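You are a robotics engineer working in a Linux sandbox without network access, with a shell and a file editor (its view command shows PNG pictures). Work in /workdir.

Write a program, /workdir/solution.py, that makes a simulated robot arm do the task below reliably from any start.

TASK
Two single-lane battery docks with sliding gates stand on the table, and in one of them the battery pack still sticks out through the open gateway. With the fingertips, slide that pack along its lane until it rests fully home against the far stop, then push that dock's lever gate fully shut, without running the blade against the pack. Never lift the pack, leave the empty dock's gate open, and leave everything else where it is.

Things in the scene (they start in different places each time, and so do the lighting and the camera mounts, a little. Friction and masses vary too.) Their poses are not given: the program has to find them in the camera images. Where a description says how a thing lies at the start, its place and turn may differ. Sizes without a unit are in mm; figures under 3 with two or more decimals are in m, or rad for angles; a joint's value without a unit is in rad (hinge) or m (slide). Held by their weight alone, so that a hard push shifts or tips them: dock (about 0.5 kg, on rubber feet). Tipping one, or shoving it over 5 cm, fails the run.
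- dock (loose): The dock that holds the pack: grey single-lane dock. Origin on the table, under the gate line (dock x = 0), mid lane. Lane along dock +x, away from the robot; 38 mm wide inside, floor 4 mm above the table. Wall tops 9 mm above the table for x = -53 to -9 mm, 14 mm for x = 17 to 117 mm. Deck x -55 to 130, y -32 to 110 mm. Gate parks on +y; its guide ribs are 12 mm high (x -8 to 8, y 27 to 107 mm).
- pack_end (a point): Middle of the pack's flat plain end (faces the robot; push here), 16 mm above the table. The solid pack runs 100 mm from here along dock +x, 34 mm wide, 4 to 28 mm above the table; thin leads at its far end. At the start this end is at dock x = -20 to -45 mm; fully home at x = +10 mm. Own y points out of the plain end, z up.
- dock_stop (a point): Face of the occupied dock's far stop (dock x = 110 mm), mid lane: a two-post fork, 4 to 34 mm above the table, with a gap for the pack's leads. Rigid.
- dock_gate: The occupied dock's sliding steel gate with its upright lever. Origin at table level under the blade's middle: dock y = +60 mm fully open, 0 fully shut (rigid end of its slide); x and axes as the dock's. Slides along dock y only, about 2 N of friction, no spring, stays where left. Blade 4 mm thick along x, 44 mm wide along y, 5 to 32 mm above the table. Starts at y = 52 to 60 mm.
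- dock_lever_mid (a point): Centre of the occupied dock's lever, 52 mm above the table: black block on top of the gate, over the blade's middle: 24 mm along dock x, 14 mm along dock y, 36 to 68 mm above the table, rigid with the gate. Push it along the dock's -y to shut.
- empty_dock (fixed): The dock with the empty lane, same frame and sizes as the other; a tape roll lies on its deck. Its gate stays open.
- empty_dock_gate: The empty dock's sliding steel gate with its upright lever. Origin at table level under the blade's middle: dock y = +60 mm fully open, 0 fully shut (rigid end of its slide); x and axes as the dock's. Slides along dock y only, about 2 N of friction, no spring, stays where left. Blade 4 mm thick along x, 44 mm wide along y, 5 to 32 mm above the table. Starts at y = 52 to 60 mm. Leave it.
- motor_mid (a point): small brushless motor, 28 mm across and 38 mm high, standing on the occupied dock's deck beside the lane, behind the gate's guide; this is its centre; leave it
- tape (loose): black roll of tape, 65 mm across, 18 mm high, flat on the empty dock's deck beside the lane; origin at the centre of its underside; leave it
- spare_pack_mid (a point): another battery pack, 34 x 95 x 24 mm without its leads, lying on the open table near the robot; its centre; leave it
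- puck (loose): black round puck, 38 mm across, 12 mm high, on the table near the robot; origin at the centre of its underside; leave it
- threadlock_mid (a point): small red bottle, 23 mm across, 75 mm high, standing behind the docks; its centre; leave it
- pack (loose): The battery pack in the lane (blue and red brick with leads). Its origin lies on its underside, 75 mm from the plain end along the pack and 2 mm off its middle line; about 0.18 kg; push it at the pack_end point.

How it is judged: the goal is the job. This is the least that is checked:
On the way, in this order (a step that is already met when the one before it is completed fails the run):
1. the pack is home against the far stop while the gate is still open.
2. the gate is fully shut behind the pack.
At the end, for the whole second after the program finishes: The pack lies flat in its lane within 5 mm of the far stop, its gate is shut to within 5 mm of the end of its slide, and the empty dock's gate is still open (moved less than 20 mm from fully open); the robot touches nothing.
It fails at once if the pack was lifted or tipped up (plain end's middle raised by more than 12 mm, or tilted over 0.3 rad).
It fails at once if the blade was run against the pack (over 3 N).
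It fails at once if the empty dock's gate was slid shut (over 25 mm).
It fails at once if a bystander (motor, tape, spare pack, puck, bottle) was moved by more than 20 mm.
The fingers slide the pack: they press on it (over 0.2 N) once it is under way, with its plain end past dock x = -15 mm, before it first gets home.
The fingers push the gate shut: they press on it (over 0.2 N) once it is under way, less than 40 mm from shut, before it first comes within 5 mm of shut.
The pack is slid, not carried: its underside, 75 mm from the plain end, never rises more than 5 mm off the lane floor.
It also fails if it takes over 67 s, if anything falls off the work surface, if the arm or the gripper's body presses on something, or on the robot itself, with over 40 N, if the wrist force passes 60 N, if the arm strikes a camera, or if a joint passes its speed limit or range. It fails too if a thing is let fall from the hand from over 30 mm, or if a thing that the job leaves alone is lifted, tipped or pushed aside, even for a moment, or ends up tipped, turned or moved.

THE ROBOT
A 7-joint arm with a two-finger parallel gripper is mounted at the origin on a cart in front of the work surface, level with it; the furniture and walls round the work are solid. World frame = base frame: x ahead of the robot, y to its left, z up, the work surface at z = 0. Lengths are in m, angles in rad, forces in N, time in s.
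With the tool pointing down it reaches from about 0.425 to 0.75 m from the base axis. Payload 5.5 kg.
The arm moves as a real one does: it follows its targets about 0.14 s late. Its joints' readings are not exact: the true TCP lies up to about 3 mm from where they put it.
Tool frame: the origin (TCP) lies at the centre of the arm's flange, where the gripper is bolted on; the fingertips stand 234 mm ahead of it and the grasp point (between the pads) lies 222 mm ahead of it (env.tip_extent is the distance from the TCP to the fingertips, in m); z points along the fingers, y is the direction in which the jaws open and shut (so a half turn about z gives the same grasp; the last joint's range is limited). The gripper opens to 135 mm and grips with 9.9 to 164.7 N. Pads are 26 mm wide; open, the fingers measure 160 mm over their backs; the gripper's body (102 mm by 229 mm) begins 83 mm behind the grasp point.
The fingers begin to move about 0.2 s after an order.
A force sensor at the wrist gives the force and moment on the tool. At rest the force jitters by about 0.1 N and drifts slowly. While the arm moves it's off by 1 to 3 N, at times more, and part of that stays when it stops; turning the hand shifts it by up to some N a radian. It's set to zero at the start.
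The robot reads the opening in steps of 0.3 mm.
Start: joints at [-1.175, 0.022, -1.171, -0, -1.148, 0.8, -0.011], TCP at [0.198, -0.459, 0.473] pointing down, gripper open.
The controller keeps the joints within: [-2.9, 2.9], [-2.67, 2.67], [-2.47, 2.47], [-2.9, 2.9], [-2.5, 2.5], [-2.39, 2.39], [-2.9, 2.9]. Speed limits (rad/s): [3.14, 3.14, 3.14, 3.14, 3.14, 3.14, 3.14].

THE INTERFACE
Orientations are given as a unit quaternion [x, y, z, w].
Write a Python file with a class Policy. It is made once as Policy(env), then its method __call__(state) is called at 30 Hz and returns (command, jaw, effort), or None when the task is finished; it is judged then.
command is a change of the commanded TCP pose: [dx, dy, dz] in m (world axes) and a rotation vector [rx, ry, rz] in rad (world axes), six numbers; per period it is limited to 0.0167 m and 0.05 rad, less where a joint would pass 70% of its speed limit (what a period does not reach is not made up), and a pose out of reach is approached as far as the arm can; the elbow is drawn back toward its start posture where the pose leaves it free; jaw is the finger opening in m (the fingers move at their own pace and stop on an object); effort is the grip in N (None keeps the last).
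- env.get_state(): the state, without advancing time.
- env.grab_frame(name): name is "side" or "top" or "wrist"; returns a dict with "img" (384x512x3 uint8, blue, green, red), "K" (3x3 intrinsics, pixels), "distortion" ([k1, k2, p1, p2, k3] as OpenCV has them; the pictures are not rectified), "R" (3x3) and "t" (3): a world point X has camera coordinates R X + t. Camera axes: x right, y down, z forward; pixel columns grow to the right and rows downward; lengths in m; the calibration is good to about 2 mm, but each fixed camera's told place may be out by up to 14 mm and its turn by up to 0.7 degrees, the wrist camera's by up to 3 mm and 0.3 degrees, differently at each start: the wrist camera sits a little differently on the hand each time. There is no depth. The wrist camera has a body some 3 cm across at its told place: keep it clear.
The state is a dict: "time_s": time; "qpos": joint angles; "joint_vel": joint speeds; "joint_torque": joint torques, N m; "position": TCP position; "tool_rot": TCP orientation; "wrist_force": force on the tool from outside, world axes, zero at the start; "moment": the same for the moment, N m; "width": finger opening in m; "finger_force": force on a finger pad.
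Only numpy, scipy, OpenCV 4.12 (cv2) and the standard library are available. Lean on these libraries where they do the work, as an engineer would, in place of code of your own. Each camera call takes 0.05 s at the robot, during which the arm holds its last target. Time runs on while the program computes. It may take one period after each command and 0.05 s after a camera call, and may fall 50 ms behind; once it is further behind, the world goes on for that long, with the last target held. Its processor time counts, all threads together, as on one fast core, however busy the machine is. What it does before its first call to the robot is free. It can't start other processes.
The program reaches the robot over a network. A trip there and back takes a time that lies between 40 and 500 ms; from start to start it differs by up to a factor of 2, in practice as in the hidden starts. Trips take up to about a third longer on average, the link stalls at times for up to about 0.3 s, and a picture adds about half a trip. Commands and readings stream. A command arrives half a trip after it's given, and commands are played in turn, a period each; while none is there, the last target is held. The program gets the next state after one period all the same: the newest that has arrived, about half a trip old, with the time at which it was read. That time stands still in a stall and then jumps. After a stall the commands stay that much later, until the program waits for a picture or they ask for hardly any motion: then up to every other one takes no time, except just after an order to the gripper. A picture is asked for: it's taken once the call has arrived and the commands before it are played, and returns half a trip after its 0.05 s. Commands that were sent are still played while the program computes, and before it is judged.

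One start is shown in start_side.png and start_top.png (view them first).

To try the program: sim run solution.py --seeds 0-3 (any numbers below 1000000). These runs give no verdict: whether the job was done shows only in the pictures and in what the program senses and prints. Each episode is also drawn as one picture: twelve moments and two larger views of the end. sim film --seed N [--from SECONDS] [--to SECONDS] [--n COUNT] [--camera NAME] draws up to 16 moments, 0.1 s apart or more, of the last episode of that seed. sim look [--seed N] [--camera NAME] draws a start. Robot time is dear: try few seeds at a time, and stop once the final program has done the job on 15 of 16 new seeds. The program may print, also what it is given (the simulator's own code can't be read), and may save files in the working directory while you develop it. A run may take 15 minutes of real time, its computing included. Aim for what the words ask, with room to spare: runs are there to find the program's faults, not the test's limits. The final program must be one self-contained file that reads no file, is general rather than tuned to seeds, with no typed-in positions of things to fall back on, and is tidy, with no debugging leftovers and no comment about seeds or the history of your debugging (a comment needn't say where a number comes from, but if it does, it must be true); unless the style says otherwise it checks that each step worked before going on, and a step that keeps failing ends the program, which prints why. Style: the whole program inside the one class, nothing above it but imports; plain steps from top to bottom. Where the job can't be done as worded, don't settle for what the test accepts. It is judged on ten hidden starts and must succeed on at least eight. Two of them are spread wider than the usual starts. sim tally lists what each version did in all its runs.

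View /workdir/start_side.png

View /workdir/start_top.png

```bash
cd /workdir; ls -la; sim --help; sim run --help; sim look --help; sim film --help; nproc; python3 -V
```

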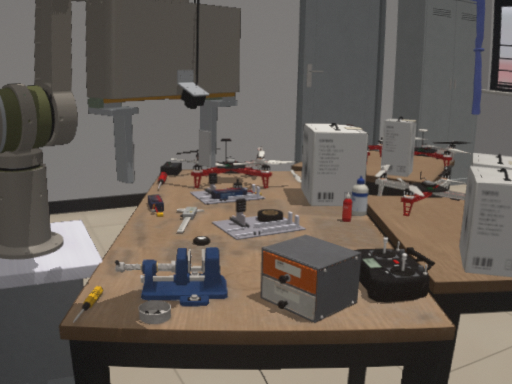

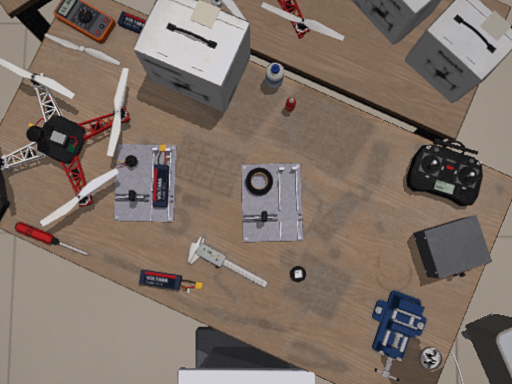

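```text
total 580
drwxr-xr-x  3 agent agent   4096 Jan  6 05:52 .
drwxr-xr-x 23 root  root    4096 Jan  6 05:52 ..
drwxr-xr-x  2 agent agent   4096 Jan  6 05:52 pics
-rw-r--r--  1 agent agent 254120 Jan  1  1970 start_side.png
-rw-r--r--  1 agent agent 319578 Jan  1  1970 start_top.png
usage: sim [-h] {run,look,film,tally} ...

positional arguments:
  {run,look,film,tally}

options:
  -h, --help            show this help message and exit
usage: sim run [-h] [--seeds SEEDS] [--film] program

positional arguments:
  program

options:
  -h, --help     show this help message and exit
  --seeds SEEDS
  --film
usage: sim look [-h] [--seed SEED] [--camera CAMERA]

options:
  -h, --help       show this help message and exit
  --seed SEED
  --camera CAMERA
usage: sim film [-h] [--seed SEED] [--from START] [--to STOP] [--n N]
                [--camera CAMERA]

options:
  -h, --help       show this help message and exit
  --seed SEED
  --from START
  --to STOP
  --n N
  --camera CAMERA
4
Python 3.13.15
```

```bash
cd /workdir; for s in 0 1 2 3 4 5; do sim look --seed $s --camera top; done; sim look --seed 0 --camera wrist; sim look --seed 0; ls -la pics; sim tally; python3 -c "import cv2,scipy,numpy;print(cv2.__version__,scipy.__version__,numpy.__version__)"; pip list 2>/dev/null
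```

```text
picture: /workdir/pics/look_1.png
picture: /workdir/pics/look_2.png
picture: /workdir/pics/look_3.png
picture: /workdir/pics/look_4.png
picture: /workdir/pics/look_5.png
picture: /workdir/pics/look_6.png
picture: /workdir/pics/look_7.png
picture: /workdir/pics/look_8.png
total 2352
drwxr-xr-x 2 agent agent   4096 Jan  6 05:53 .
drwxr-xr-x 3 agent agent   4096 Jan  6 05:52 ..
-rw-r--r-- 1 agent agent 319609 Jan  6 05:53 look_1.png
-rw-r--r-- 1 agent agent 316253 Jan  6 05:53 look_2.png
-rw-r--r-- 1 agent agent 320964 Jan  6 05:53 look_3.png
-rw-r--r-- 1 agent agent 318696 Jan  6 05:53 look_4.png
-rw-r--r-- 1 agent agent 322058 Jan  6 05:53 look_5.png
-rw-r--r-- 1 agent agent 321421 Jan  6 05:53 look_6.png
-rw-r--r-- 1 agent agent 205272 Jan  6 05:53 look_7.png
-rw-r--r-- 1 agent agent 257193 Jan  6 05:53 look_8.png
no runs yet
4.12.0 1.16.1 2.3.5
```

```bash
cd /workdir; python3 -c "
import cv2,numpy as np
im=[cv2.imread(f'pics/look_{i}.png') for i in range(1,9)]
print([i.shape for i in im])
cv2.imwrite('m.png',np.vstack([np.hstack(im[0:3]),np.hstack(im[3:6]),np.hstack(im[6:8]+[im[0]*0])]))
a=cv2.imread('start_top.png')[120:260,90:330]
cv2.imwrite('z.png',cv2.resize(a,None,fx=6,fy=6,interpolation=cv2.INTER_CUBIC))
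"
```

View /workdir/m.png

View /workdir/z.png

```text
[(384, 512, 3), (384, 512, 3), (384, 512, 3), (384, 512, 3), (384, 512, 3), (384, 512, 3), (384, 512, 3), (384, 512, 3)]
```

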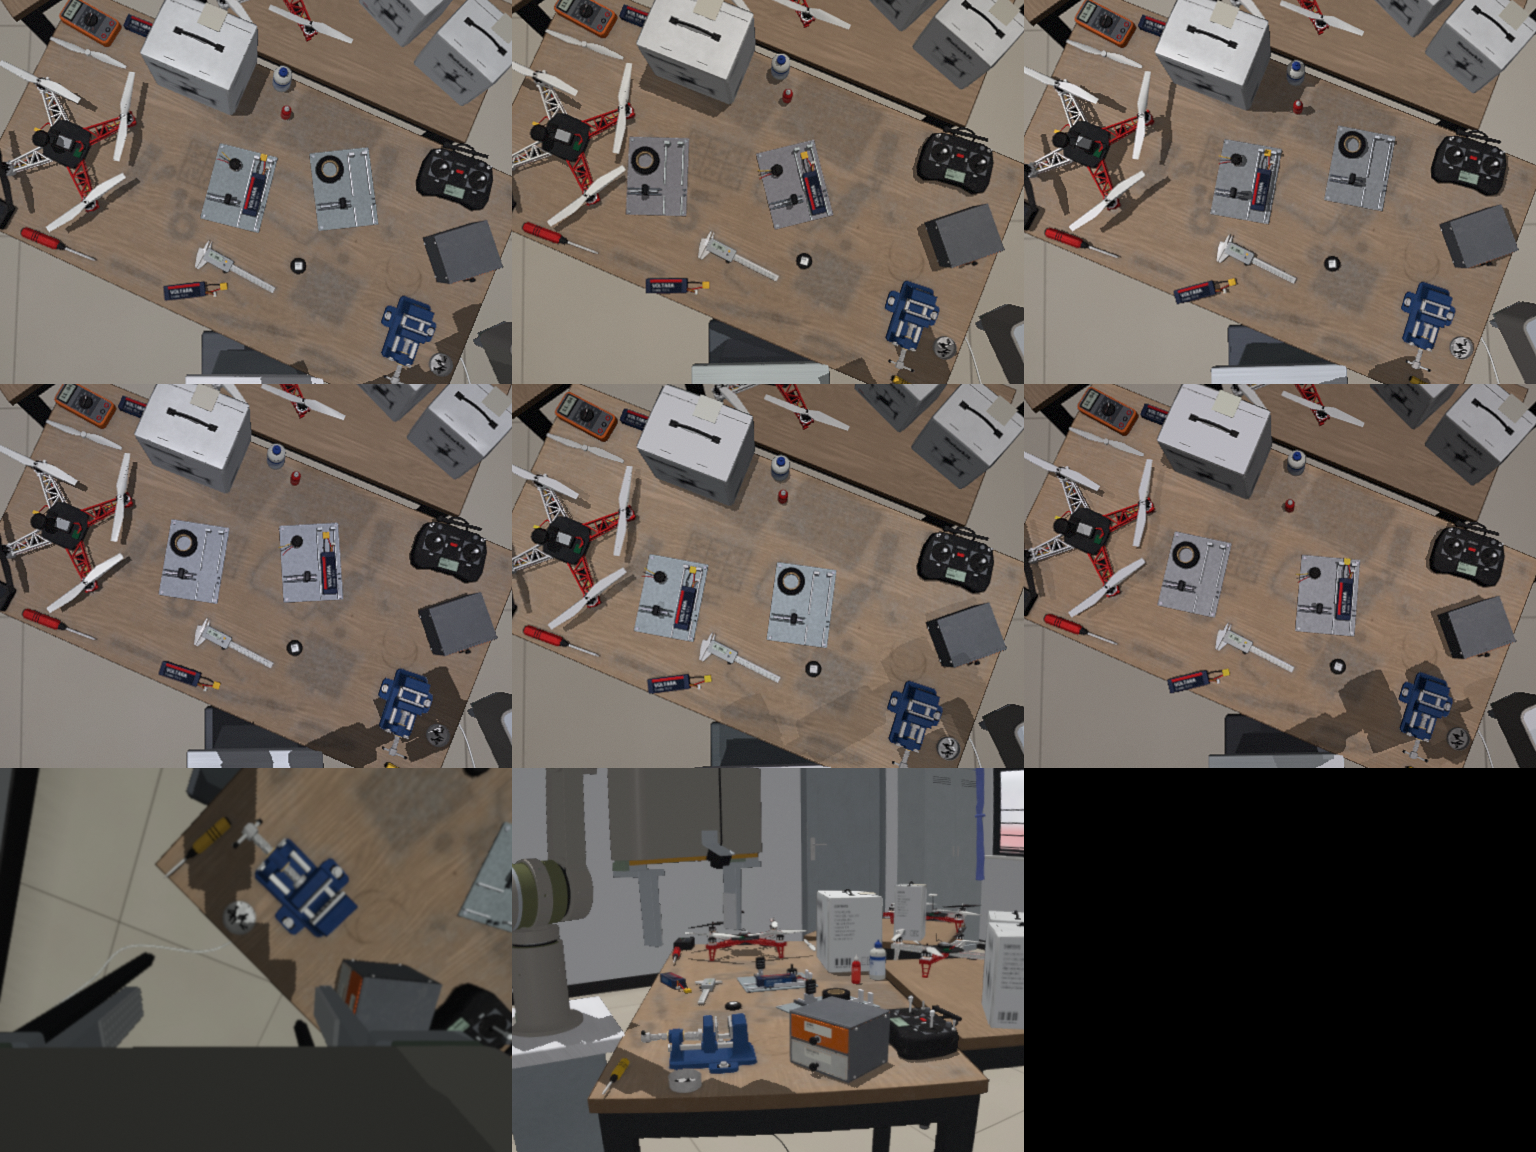

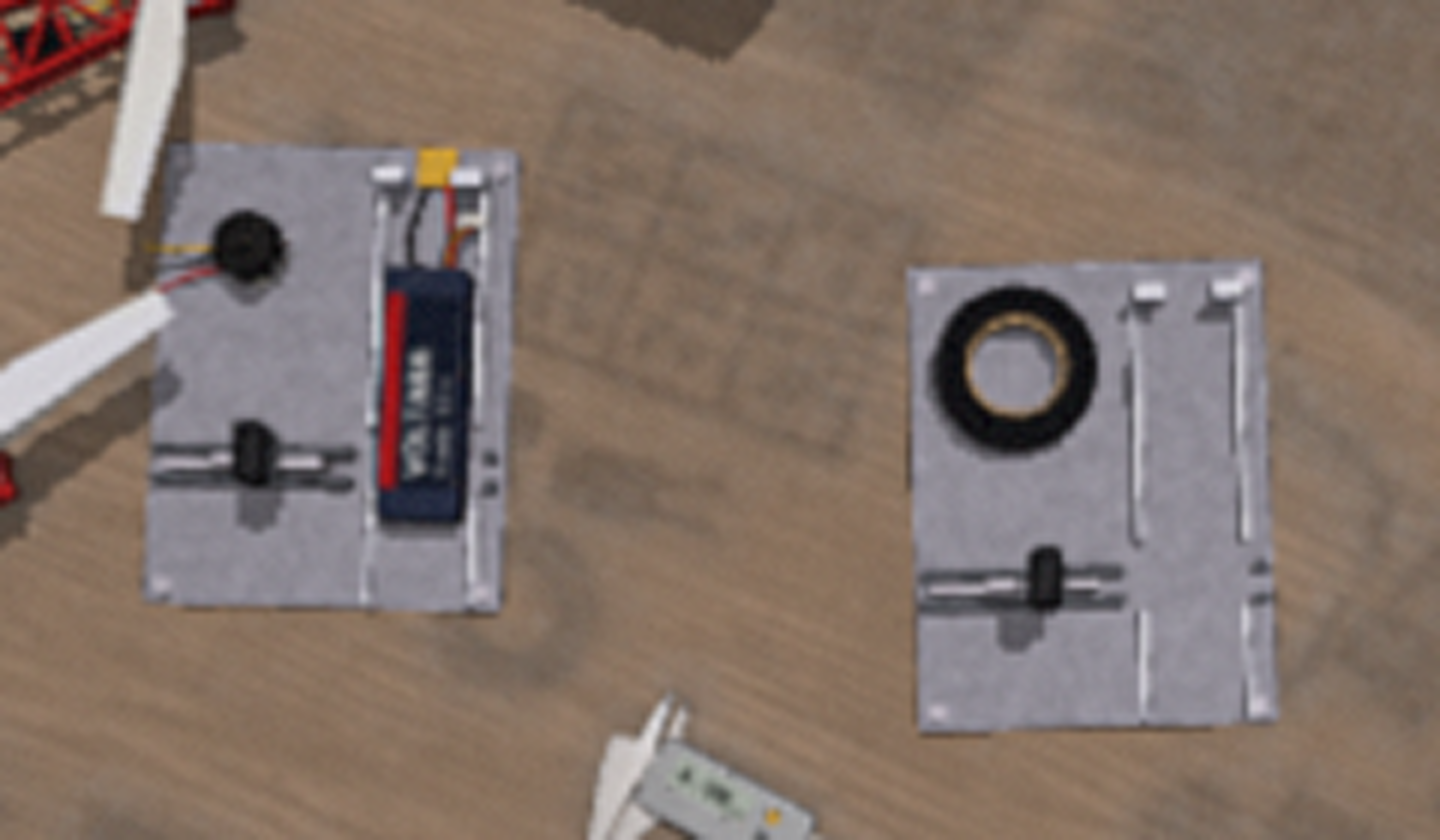

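```bash
cd /workdir; mkdir -p data; cat > probe0.py <<'E'
import numpy as np, pickle, time
class Policy:
    def __init__(s, env):
        s.env=env
    def __call__(s, st):
        np.set_printoptions(precision=4,suppress=True)
        print(st, s.env.tip_extent, [a for a in dir(s.env) if not a.startswith('_')])
        fr={}
        for n in ('top','side','wrist'):
            fr[n]=f=s.env.grab_frame(n)
            print(n,{k:v for k,v in f.items() if k!='img'}, -np.array(f['R']).T@f['t'], s.env.get_state()['time_s'])
        pickle.dump((st,fr),open('data/p0.pkl','wb'))
        return None
E
sim run probe0.py --seeds 0
```

```text
seed 0: ran (2.83 s)
  peaks (forces smoothed over 0.04 s; joint_speed as a share of its limit): {'wrist_N': 0.04, 'joint_speed': 0.0}
  printed:
    {'time_s': 0.0, 'qpos': array([-1.1754,  0.023 , -1.1716,  0.0001, -1.1481,  0.8002, -0.0114]), 'joint_vel': array([-0.0006, -0.0003, -0.0005,  0.    , -0.0001,  0.0007,  0.0001]), 'joint_torque': array([ -0.0069, -40.5701,  39.7139,  -2.1931,   5.755 ,  -0.0221,
             0.0057]), 'position': array([ 0.1978, -0.4591,  0.472 ]), 'tool_rot': array([ 0.5497,  0.8354,  0.0004, -0.0005]), 'wrist_force': array([0., 0., 0.]), 'moment': array([-0.0017, -0.0011, -0.0026]), 'finger_force': 0.0, 'width': 0.135141} 0.234 ['PlanningError', 'get_state', 'grab_frame', 'tip_extent']
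    top {'K': array([[581.9976,   0.    , 254.7675],
           [  0.    , 581.9976, 196.1974],
           [  0.    ,   0.    ,   1.    ]]), 'distortion': array([-0.0275,  0.    ,  0.    ,  0.    ,  0.    ]), 'R': array([[-0.003 , -1.    ,  0.0011],
           [-0.9949,  0.0029, -0.1011],
           [ 0.101 , -0.0014, -0.9949]]), 't': array([0.0037, 0.5699, 1.3227])} [0.4334 0.0039 1.3735] 0.3417
    side {'K': array([[538.7353,   0.    , 261.9134],
           [  0.    , 538.7353, 195.7871],
           [  0.    ,   0.    ,   1.    ]]), 'distortion': array([-0.2274,  0.    ,  0.    ,  0.    ,  0.    ]), 'R': array([[ 0.8855, -0.4637, -0.029 ],
           [-0.1308, -0.189 , -0.9732],
           [ 0.4458,  0.8656, -0.228 ]]), 't': array([-0.4929,  0.1252,  1.1048])} [-0.0396 -1.1612  0.3594] 0.875
    wrist {'K': array([[264.9984,   0.    , 257.3721],
           [  0.    , 264.9984, 191.9327],
           [  0.    ,   0.    ,   1.    ]]), 'distortion': array([0.0048, 0.    , 0.    , 0.    , 0.    ]), 'R': array([[ 0.9183,  0.3959,  0.0008],
           [ 0.3804, -0.8829,  0.2753],
           [ 0.1097, -0.2525, -0.9614]]), 't': array([-0.0234, -0.5159,  0.3026])} [ 0.1846 -0.3698  0.4329] 1.3417
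1 run
```

```bash
cd /workdir; for s in 6 7 8 9 10 11 12 13 14 15 16 17 18 19 20 21 22 23; do sim look --seed $s --camera top >/dev/null; done; ls pics; cat > dev.py <<'E'
import numpy as np, cv2, pickle
st,fr=pickle.load(open('data/p0.pkl','rb'))
top=fr['top']
def project(f,P):
    c=P@np.asarray(f['R']).T+f['t']; n=c[...,:2]/c[...,2:]
    k=f['distortion']; r2=(n**2).sum(-1,keepdims=True)
    n=n*(1+k[0]*r2+k[1]*r2**2); K=f['K']
    return n*[K[0,0],K[1,1]]+K[:2,2]
E
python3 -c "
from dev import *
ids=list(range(1,7))+list(range(9,27))
X,Y=np.meshgrid(np.arange(0.9,0.3,-0.002),np.arange(0.5,-0.5,-0.002),indexing='ij')
uv=project(top,np.dstack([X,Y,0*X+.004])).astype('f4')
o=[];g=[]
import glob
for i in ids:
    im=cv2.imread(f'pics/look_{i}.png')
    r=cv2.remap(im,uv[...,0],uv[...,1],cv2.INTER_LINEAR);o.append(r)
    f=r.astype('f4');w=(f[...,2]-f[...,0])/(f[...,2]+f[...,0]+20)
    g.append(np.clip(128+w*500,0,255).astype('u1'))
cv2.imwrite('m.png',np.vstack([np.hstack(o[i:i+4]) for i in range(0,24,4)]))
cv2.imwrite('z.png',np.vstack([np.hstack(g[i:i+4]) for i in range(0,24,4)]))
"
```

View /workdir/m.png

View /workdir/z.png

```text
look_1.png
look_10.png
look_11.png
look_12.png
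look_13.png
look_14.png
look_15.png
look_16.png
look_17.png
look_18.png
look_19.png
look_2.png
look_20.png
look_21.png
look_22.png
look_23.png
look_24.png
look_25.png
look_26.png
look_3.png
look_4.png
look_5.png
look_6.png
look_7.png
look_8.png
look_9.png
```

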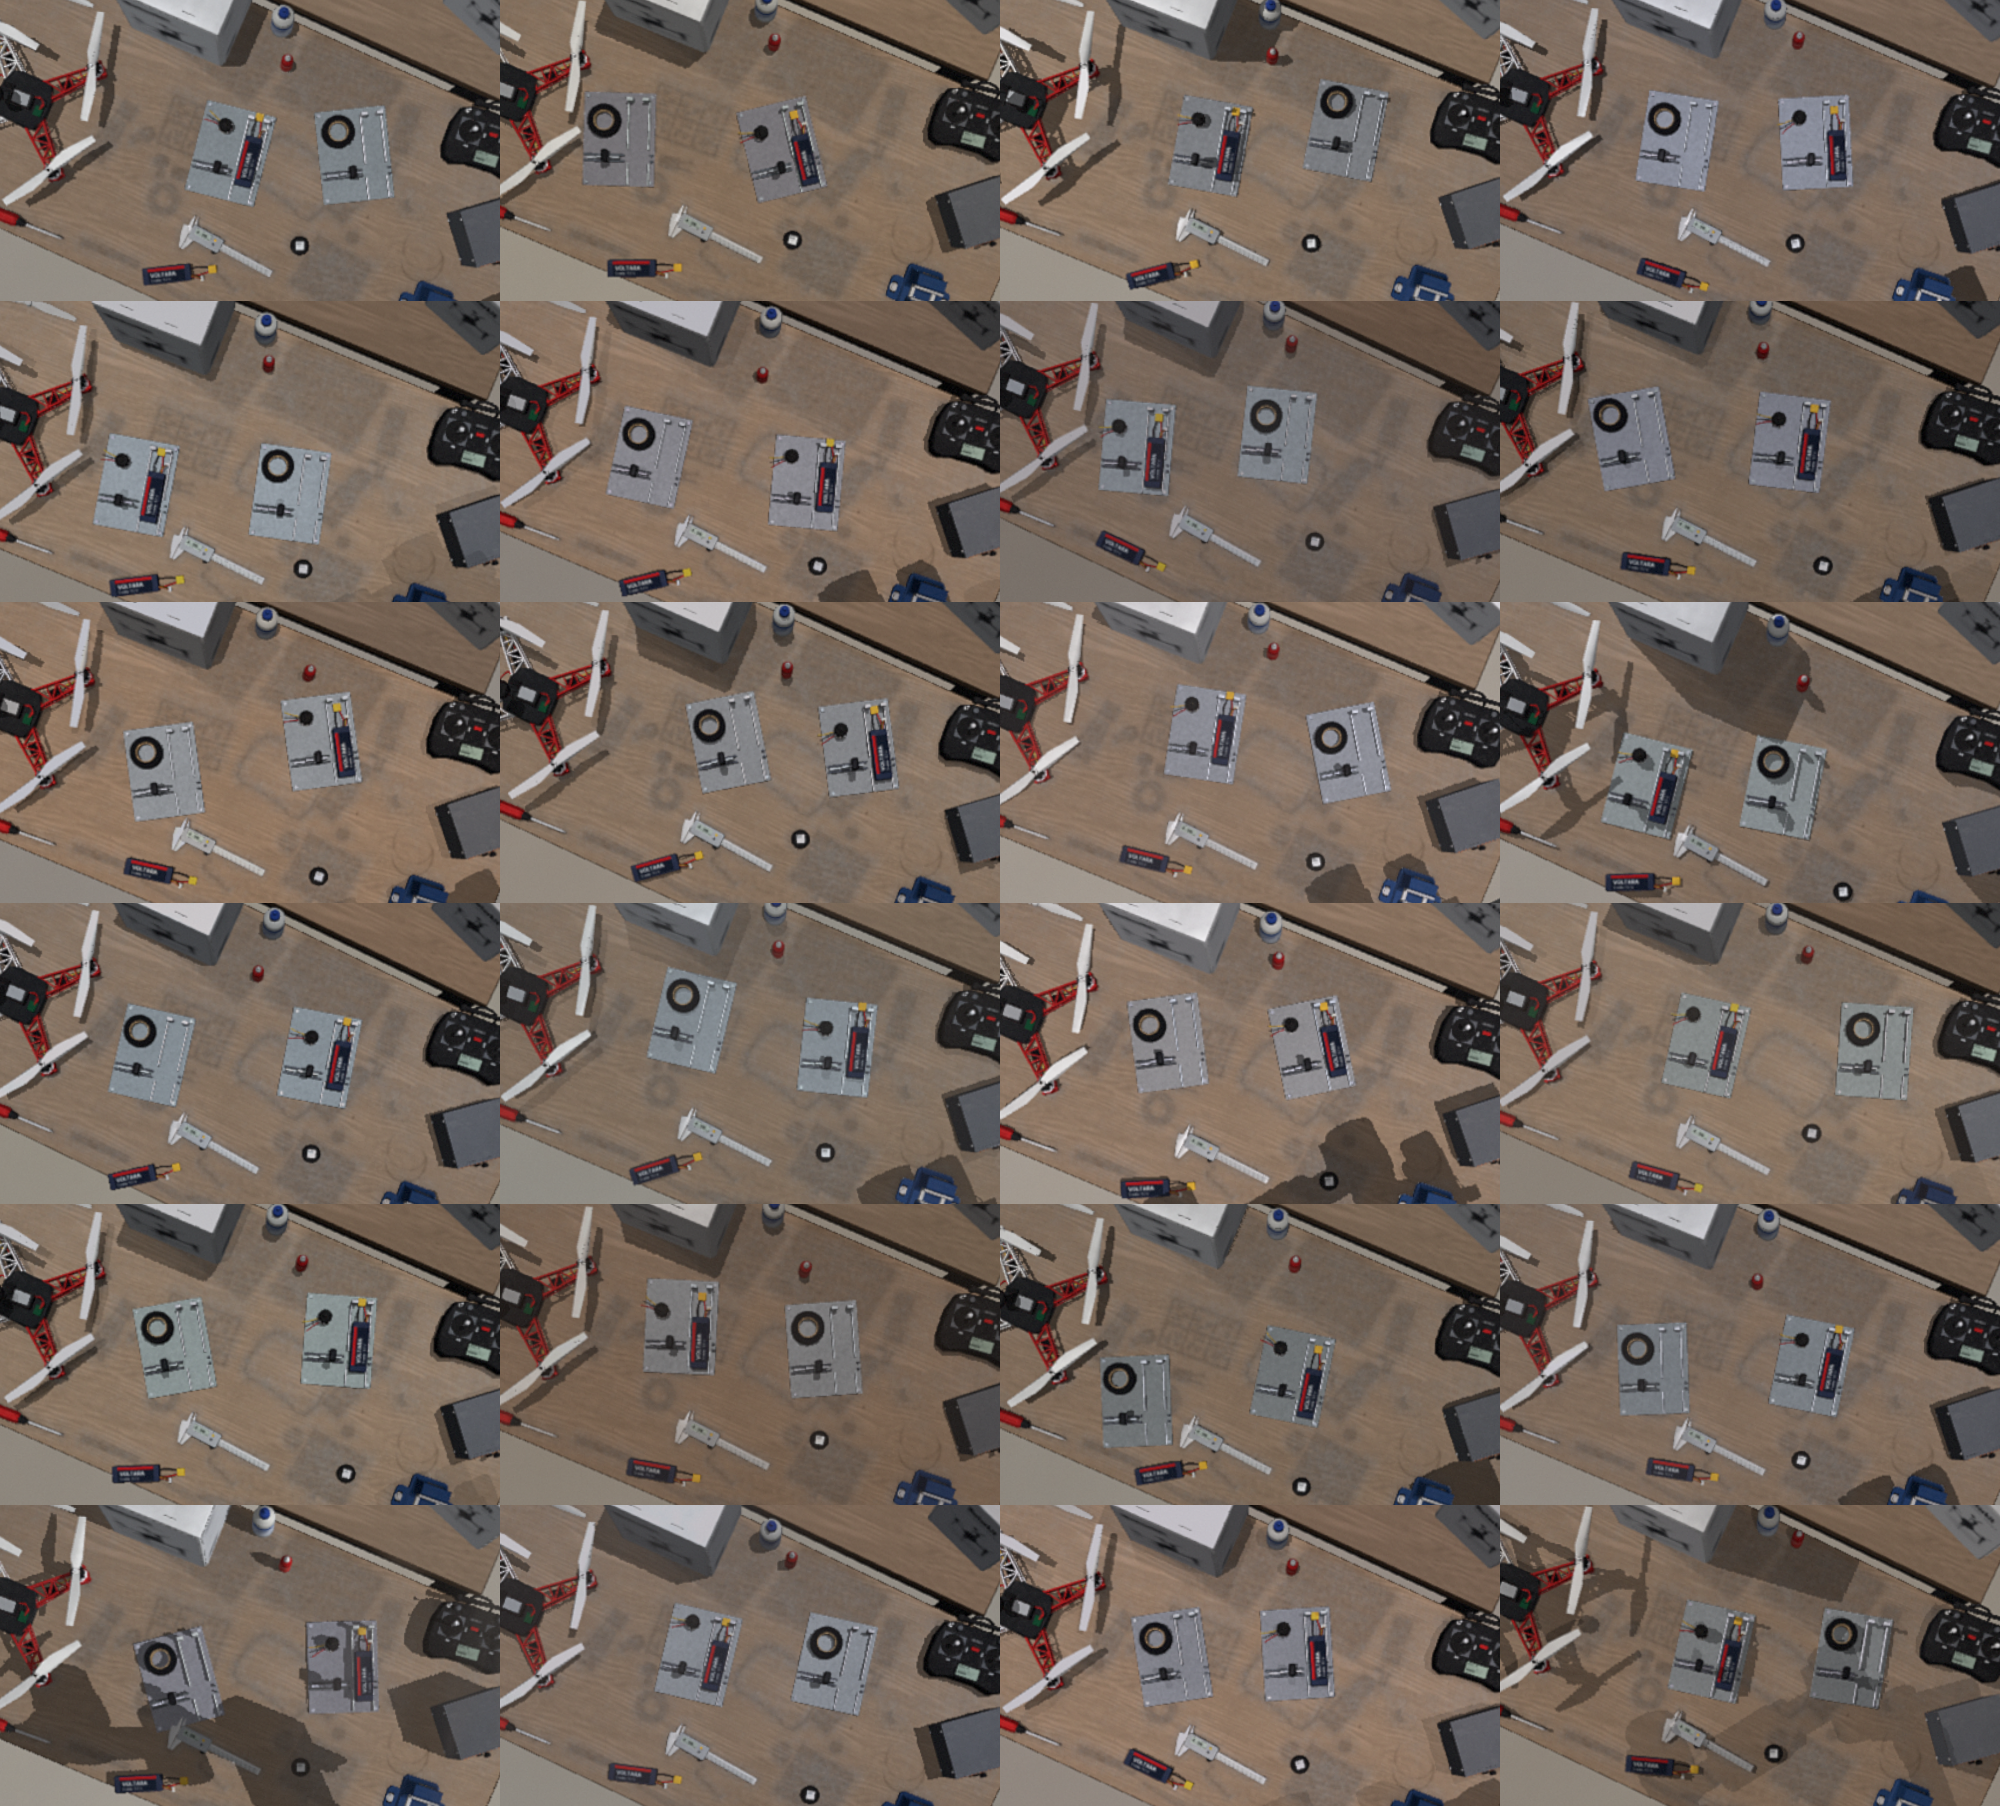

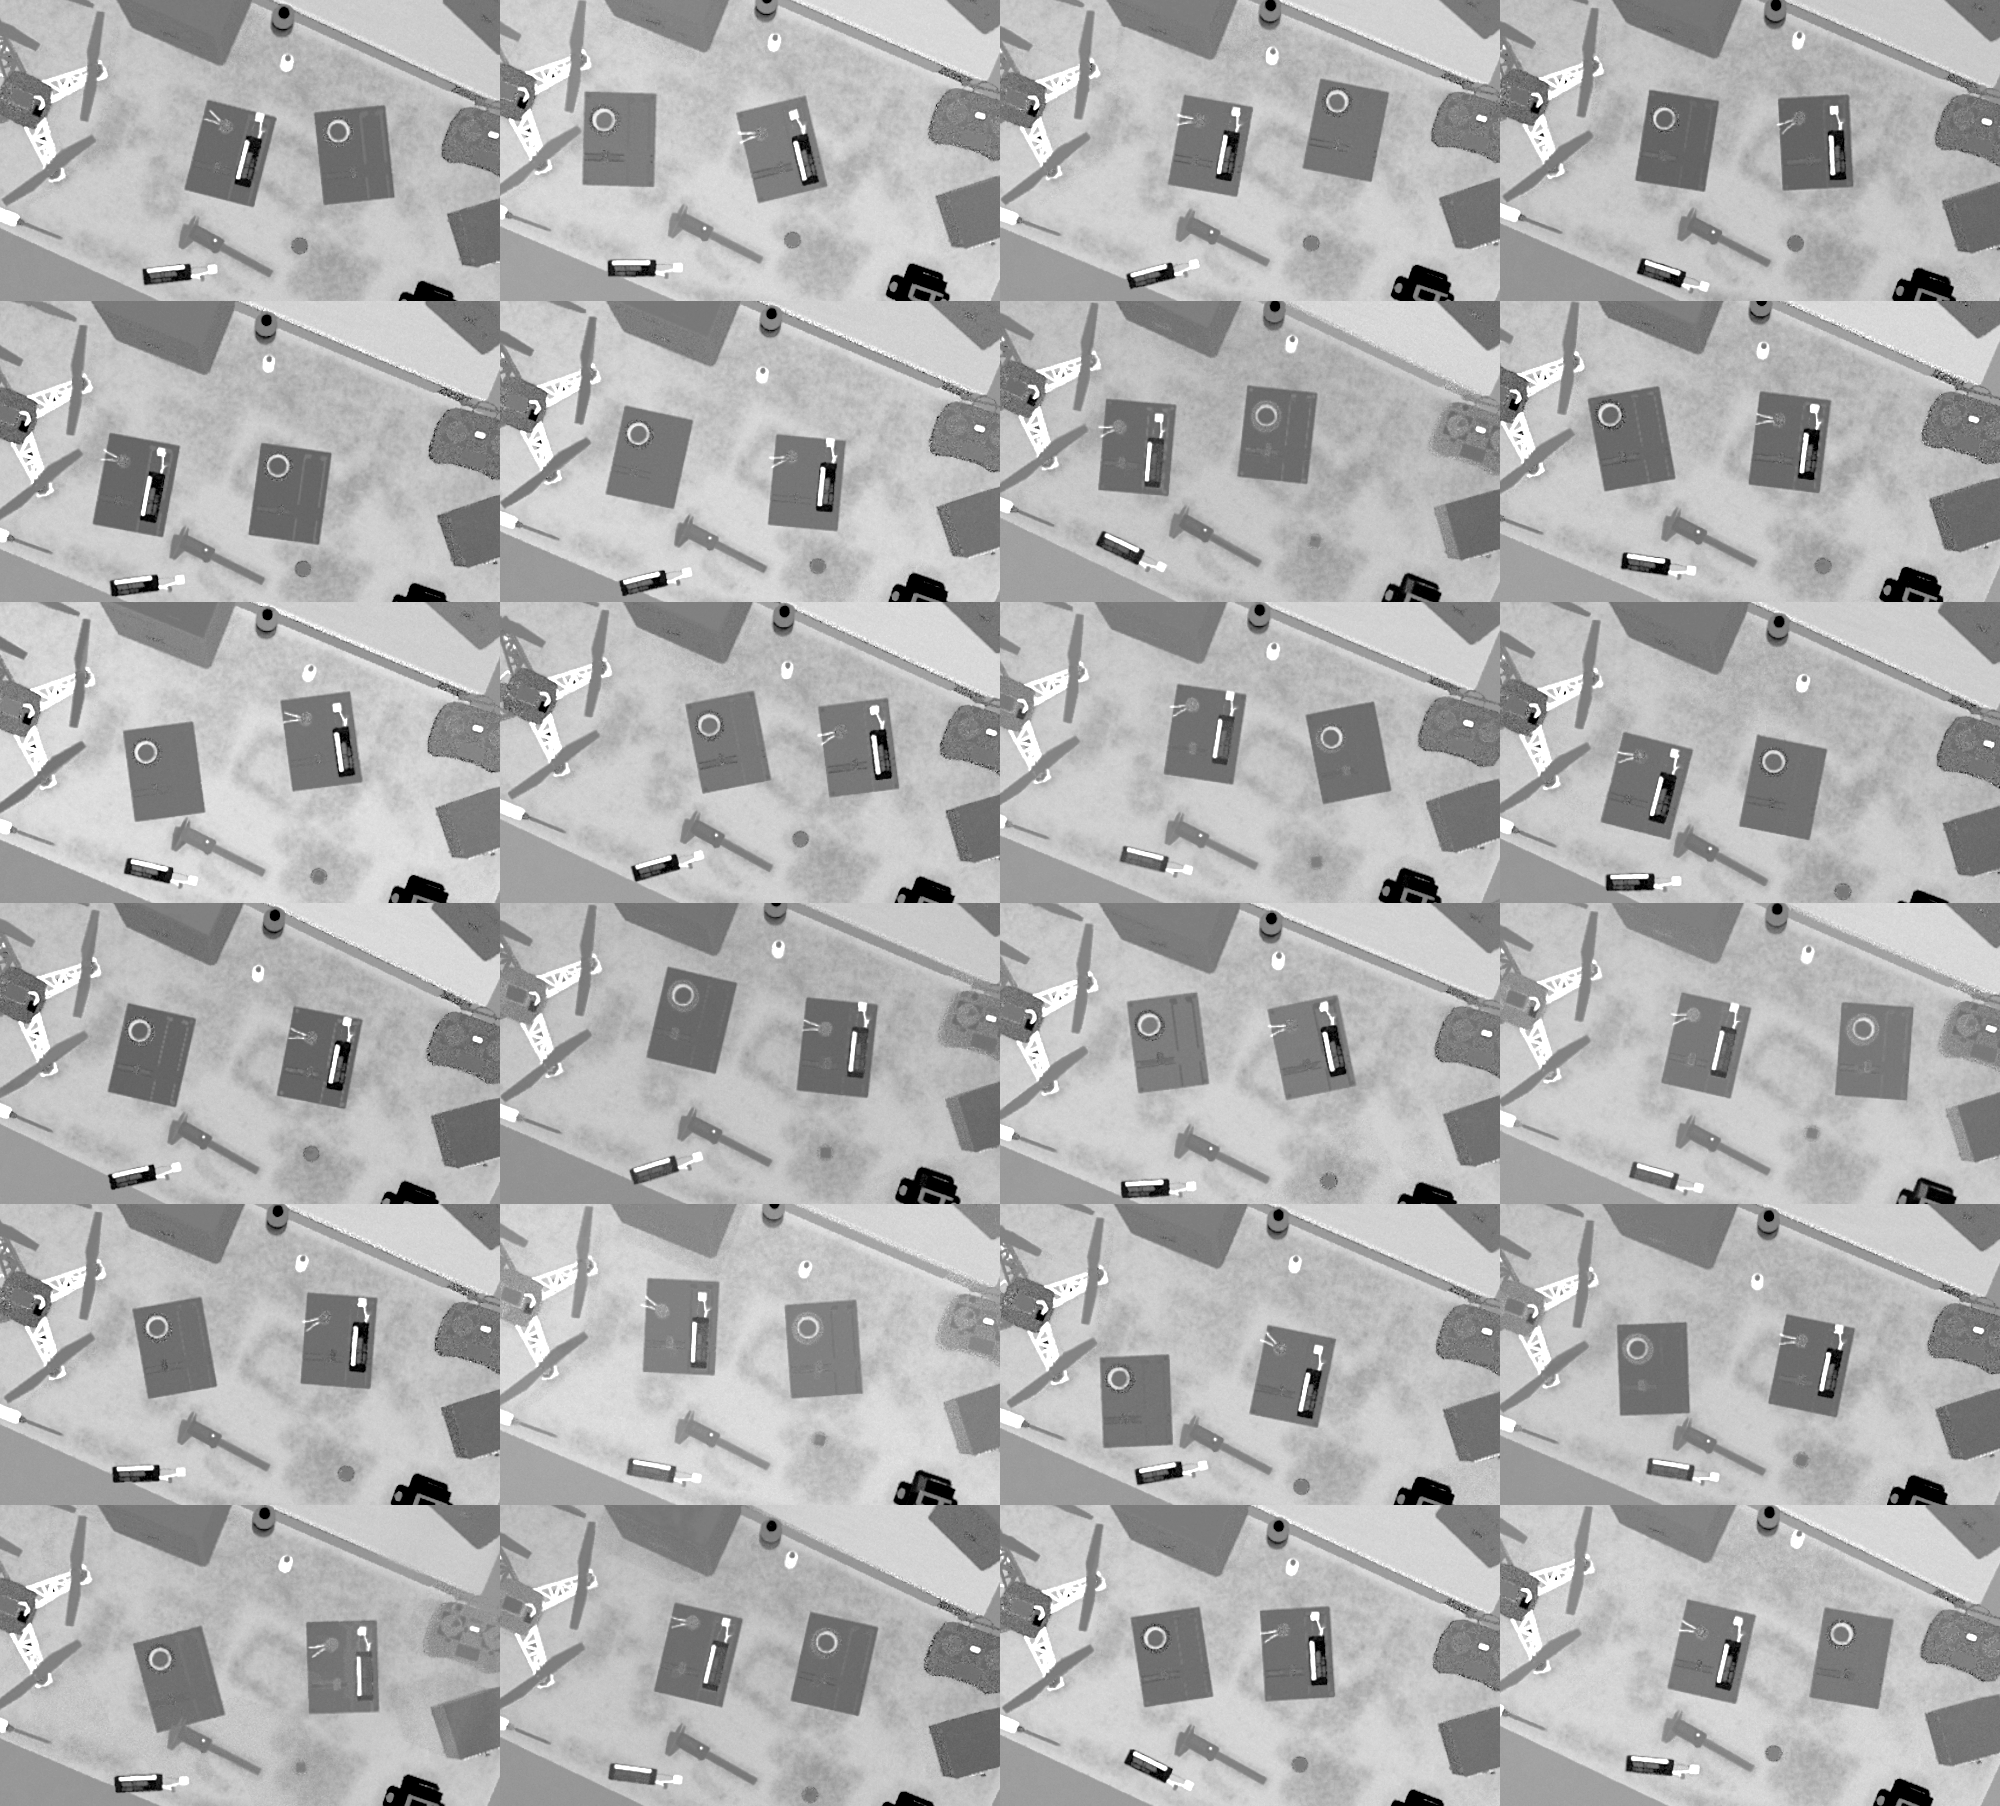

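```bash
cd /workdir; cat > base.py <<'E'
import cv2
import numpy as np
from scipy.spatial.transform import Rotation
from scipy.optimize import least_squares

class Policy:
    DECK = (-0.055, 0.130, -0.032, 0.110)
    def __init__(self, env):
        self.env = env
        self.jaw = 0.0
        self.steps = self.job()
        self.state = None
    def __call__(self, state):
        self.state = state
        c = next(self.steps, None)
        return None if c is None else (c, self.jaw, 40.0)
    @staticmethod
    def project(frame, points):
        cam = points @ np.asarray(frame["R"]).T + frame["t"]
        xy = cam[..., :2] / cam[..., 2:]
        k1, k2, p1, p2, k3 = frame["distortion"]
        r2 = (xy ** 2).sum(-1, keepdims=True)
        K = np.asarray(frame["K"])
        return xy * (1 + r2 * (k1 + r2 * (k2 + r2 * k3))) * np.diag(K)[:2] + K[:2, 2]
    @staticmethod
    def world(dock, points):
        x, y, yaw = dock[:3]
        c, s = np.cos(yaw), np.sin(yaw)
        return np.asarray(points, float) @ np.array([[c, s, 0], [-s, c, 0], [0, 0, 1]]) + [x, y, 0]
    def sample(self, frame, image, points):
        uv = self.project(frame, points).astype(np.float32)
        return cv2.remap(image, uv[..., 0], uv[..., 1], cv2.INTER_LINEAR, borderMode=cv2.BORDER_REPLICATE)
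    @staticmethod
    def grid(xs, ys, z):
        return np.stack(np.broadcast_arrays(np.asarray(xs)[:, None], np.asarray(ys)[None, :], z), -1)
    def find_docks(self, frame):
        b, g, r = cv2.split(frame["img"].astype(np.float32))
        warm = np.clip((r - b) / (r + b + 20), 0, 0.12)
        red = np.clip((r - g) / (r + g + 20) - 0.15, 0, 0.1) * 10
        cell = 0.003
        pts = self.grid(np.arange(0.2, 1.0, cell), np.arange(-0.55, 0.55, cell), 0.004)
        found = []
        for yaw in np.radians(np.arange(-45, 46, 3)):
            p = self.world((0.6, 0, yaw), pts - [0.6, 0, 0])
            m = self.sample(frame, warm, p)
            nx, ny, w = 62, 47, 4
            inner = cv2.blur(m, (ny, nx))
            ends, sides = cv2.blur(m, (ny, w)), cv2.blur(m, (w, nx))
            steps = np.array([np.roll(a, -s * (n + w) // 2, ax) - np.roll(a, -s * (n - w) // 2, ax)
                     for a, n, ax in ((ends, nx, 0), (sides, ny, 1)) for s in (-1, 1)])
            score = (steps.mean(0) + steps.min(0) - inner) / 0.24
            for _ in range(3):
                i, j = np.unravel_index(score.argmax(), score.shape)
                o = self.world((*p[i, j, :2], yaw), [-0.0375, -0.039, 0])
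                found.append((score[i, j], np.array([o[0], o[1], yaw])))
                score[max(i - 30, 0):i + 30, max(j - 30, 0):j + 30] = -1
        out = []
        for s, d in sorted(found, key=lambda f: -f[0]):
            if all(np.hypot(*(d - e)[:2]) > 0.1 for _, e, _ in out):
                lane = self.world(d, self.grid(np.arange(-0.02, 0.06, 0.002), np.arange(-0.02, 0.021, 0.002), 0.028))
                out.append((s, d, self.sample(frame, red, lane).max(1).mean()))
        return out[:3]
    def job(self):
        yield
E
python3 -c "
from dev import *
from base import Policy
import time
np.set_printoptions(precision=3,suppress=True)
p=Policy(None)
for i in list(range(1,7))+list(range(9,27)):
    f=dict(top,img=cv2.imread(f'pics/look_{i}.png'));t=time.process_time()
    print(i,[(round(float(s),2),d,round(float(r),2)) for s,d,r in p.find_docks(f)],round(time.process_time()-t,2))
"
```

```text
1 [(0.77, array([ 0.56 , -0.25 ,  0.105]), 0.0), (0.74, array([ 0.551,  0.012, -0.262]), 0.91), (0.31, array([ 1.038, -0.395,  0.367]), 0.0)] 0.39
2 [(0.82, array([ 0.585,  0.225, -0.052]), 0.0), (0.81, array([ 0.577, -0.11 ,  0.262]), 0.83), (0.18, array([ 1.122, -0.353,  0.367]), 0.0)] 0.35
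3 [(0.78, array([ 0.596, -0.221, -0.209]), 0.0), (0.76, array([ 0.568,  0.047, -0.157]), 0.98), (0.27, array([ 1.064, -0.369,  0.419]), 0.0)] 0.33
4 [(0.79, array([ 0.579,  0.115, -0.157]), 0.0), (0.71, array([ 0.583, -0.173,  0.052]), 0.89), (0.21, array([ 1.063, -0.387,  0.576]), 0.0)] 0.37
5 [(0.82, array([ 0.473, -0.112, -0.157]), 0.0), (0.79, array([ 0.489,  0.197, -0.209]), 0.99), (0.33, array([ 1.053, -0.367,  0.419]), 0.0)] 0.32
6 [(0.76, array([ 0.545,  0.17 , -0.209]), 0.0), (0.7, array([ 0.498, -0.147, -0.105]), 0.85), (0.34, array([ 1.056, -0.373,  0.419]), 0.0)] 0.33
9 [(0.72, array([ 0.569,  0.192, -0.105]), 0.86), (0.7, array([ 0.594, -0.088, -0.105]), 0.0), (0.24, array([ 1.06 , -0.384,  0.419]), 0.0)] 0.33
10 [(0.74, array([0.6  , 0.192, 0.209]), 0.0), (0.73, array([ 0.58 , -0.113, -0.105]), 0.93), (0.2, array([ 0.857,  0.106, -0.367]), 0.0)] 0.3
11 [(0.8, array([0.529, 0.13 , 0.105]), 0.0), (0.77, array([ 0.594, -0.187,  0.157]), 0.84), (0.29, array([ 1.057, -0.362,  0.419]), 0.0)] 0.31
12 [(0.76, array([0.591, 0.001, 0.157]), 0.0), (0.72, array([ 0.581, -0.259,  0.157]), 0.93), (0.29, array([ 1.049, -0.407,  0.367]), 0.0)] 0.31
13 [(0.77, array([ 0.572, -0.243,  0.209]), 0.0), (0.75, array([ 0.594,  0.058, -0.157]), 0.87), (0.34, array([ 1.074, -0.349,  0.471]), 0.0)] 0.34
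14 [(0.79, array([ 0.488, -0.097, -0.209]), 0.0), (0.76, array([ 0.49 ,  0.178, -0.262]), 0.99), (0.31, array([ 1.035, -0.396,  0.367]), 0.0)] 0.3
15 [(0.78, array([ 0.553,  0.165, -0.209]), 0.0), (0.62, array([ 0.549, -0.168, -0.209]), 0.91), (0.32, array([ 1.042, -0.387,  0.367]), 0.0)] 0.3
16 [(0.75, array([ 0.622,  0.086, -0.209]), 0.0), (0.65, array([ 0.572, -0.209, -0.105]), 0.89), (0.19, array([ 0.919, -0.517,  0.   ]), 0.0)] 0.3
17 [(0.81, array([0.591, 0.122, 0.105]), 0.0), (0.74, array([ 0.584, -0.167,  0.209]), 0.99), (0.31, array([ 1.056, -0.373,  0.419]), 0.0)] 0.29
18 [(0.8, array([ 0.568, -0.285, -0.052]), 0.0), (0.77, array([ 0.573,  0.057, -0.209]), 0.88), (0.22, array([ 1.042, -0.387,  0.367]), 0.0)] 0.31
19 [(0.78, array([0.584, 0.106, 0.157]), 0.0), (0.74, array([ 0.589, -0.214, -0.052]), 0.93), (0.32, array([ 1.063, -0.389,  0.419]), 0.0)] 0.32
20 [(0.77, array([ 0.577, -0.188,  0.052]), 0.0), (0.75, array([ 0.618,  0.103, -0.052]), 0.86), (0.14, array([ 0.044, -0.06 , -0.785]), 0.0)] 0.4
21 [(0.72, array([0.474, 0.188, 0.052]), 0.0), (0.72, array([ 0.512, -0.114, -0.209]), 0.88), (0.24, array([ 1.053, -0.387,  0.681]), 0.0)] 0.34
22 [(0.73, array([0.535, 0.155, 0.   ]), 0.0), (0.7, array([ 0.534, -0.153, -0.209]), 0.89), (0.33, array([ 1.06 , -0.368,  0.419]), 0.0)] 0.31
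23 [(0.72, array([ 0.541, -0.223,  0.   ]), 0.94), (0.7, array([0.529, 0.095, 0.262]), 0.0), (0.31, array([ 1.06 , -0.361,  0.419]), 0.0)] 0.34
24 [(0.72, array([ 0.558,  0.072, -0.209]), 0.96), (0.7, array([ 0.54 , -0.2  , -0.209]), 0.0), (0.27, array([ 1.032, -0.388,  0.367]), 0.0)] 0.31
25 [(0.8, array([0.568, 0.112, 0.157]), 0.0), (0.75, array([ 0.569, -0.135,  0.052]), 0.97), (0.33, array([ 1.035, -0.396,  0.367]), 0.0)] 0.35
26 [(0.79, array([ 0.564,  0.046, -0.209]), 0.94), (0.74, array([ 0.551, -0.233, -0.209]), 0.0), (0.33, array([ 1.056, -0.373,  0.419]), 0.0)] 0.36
```

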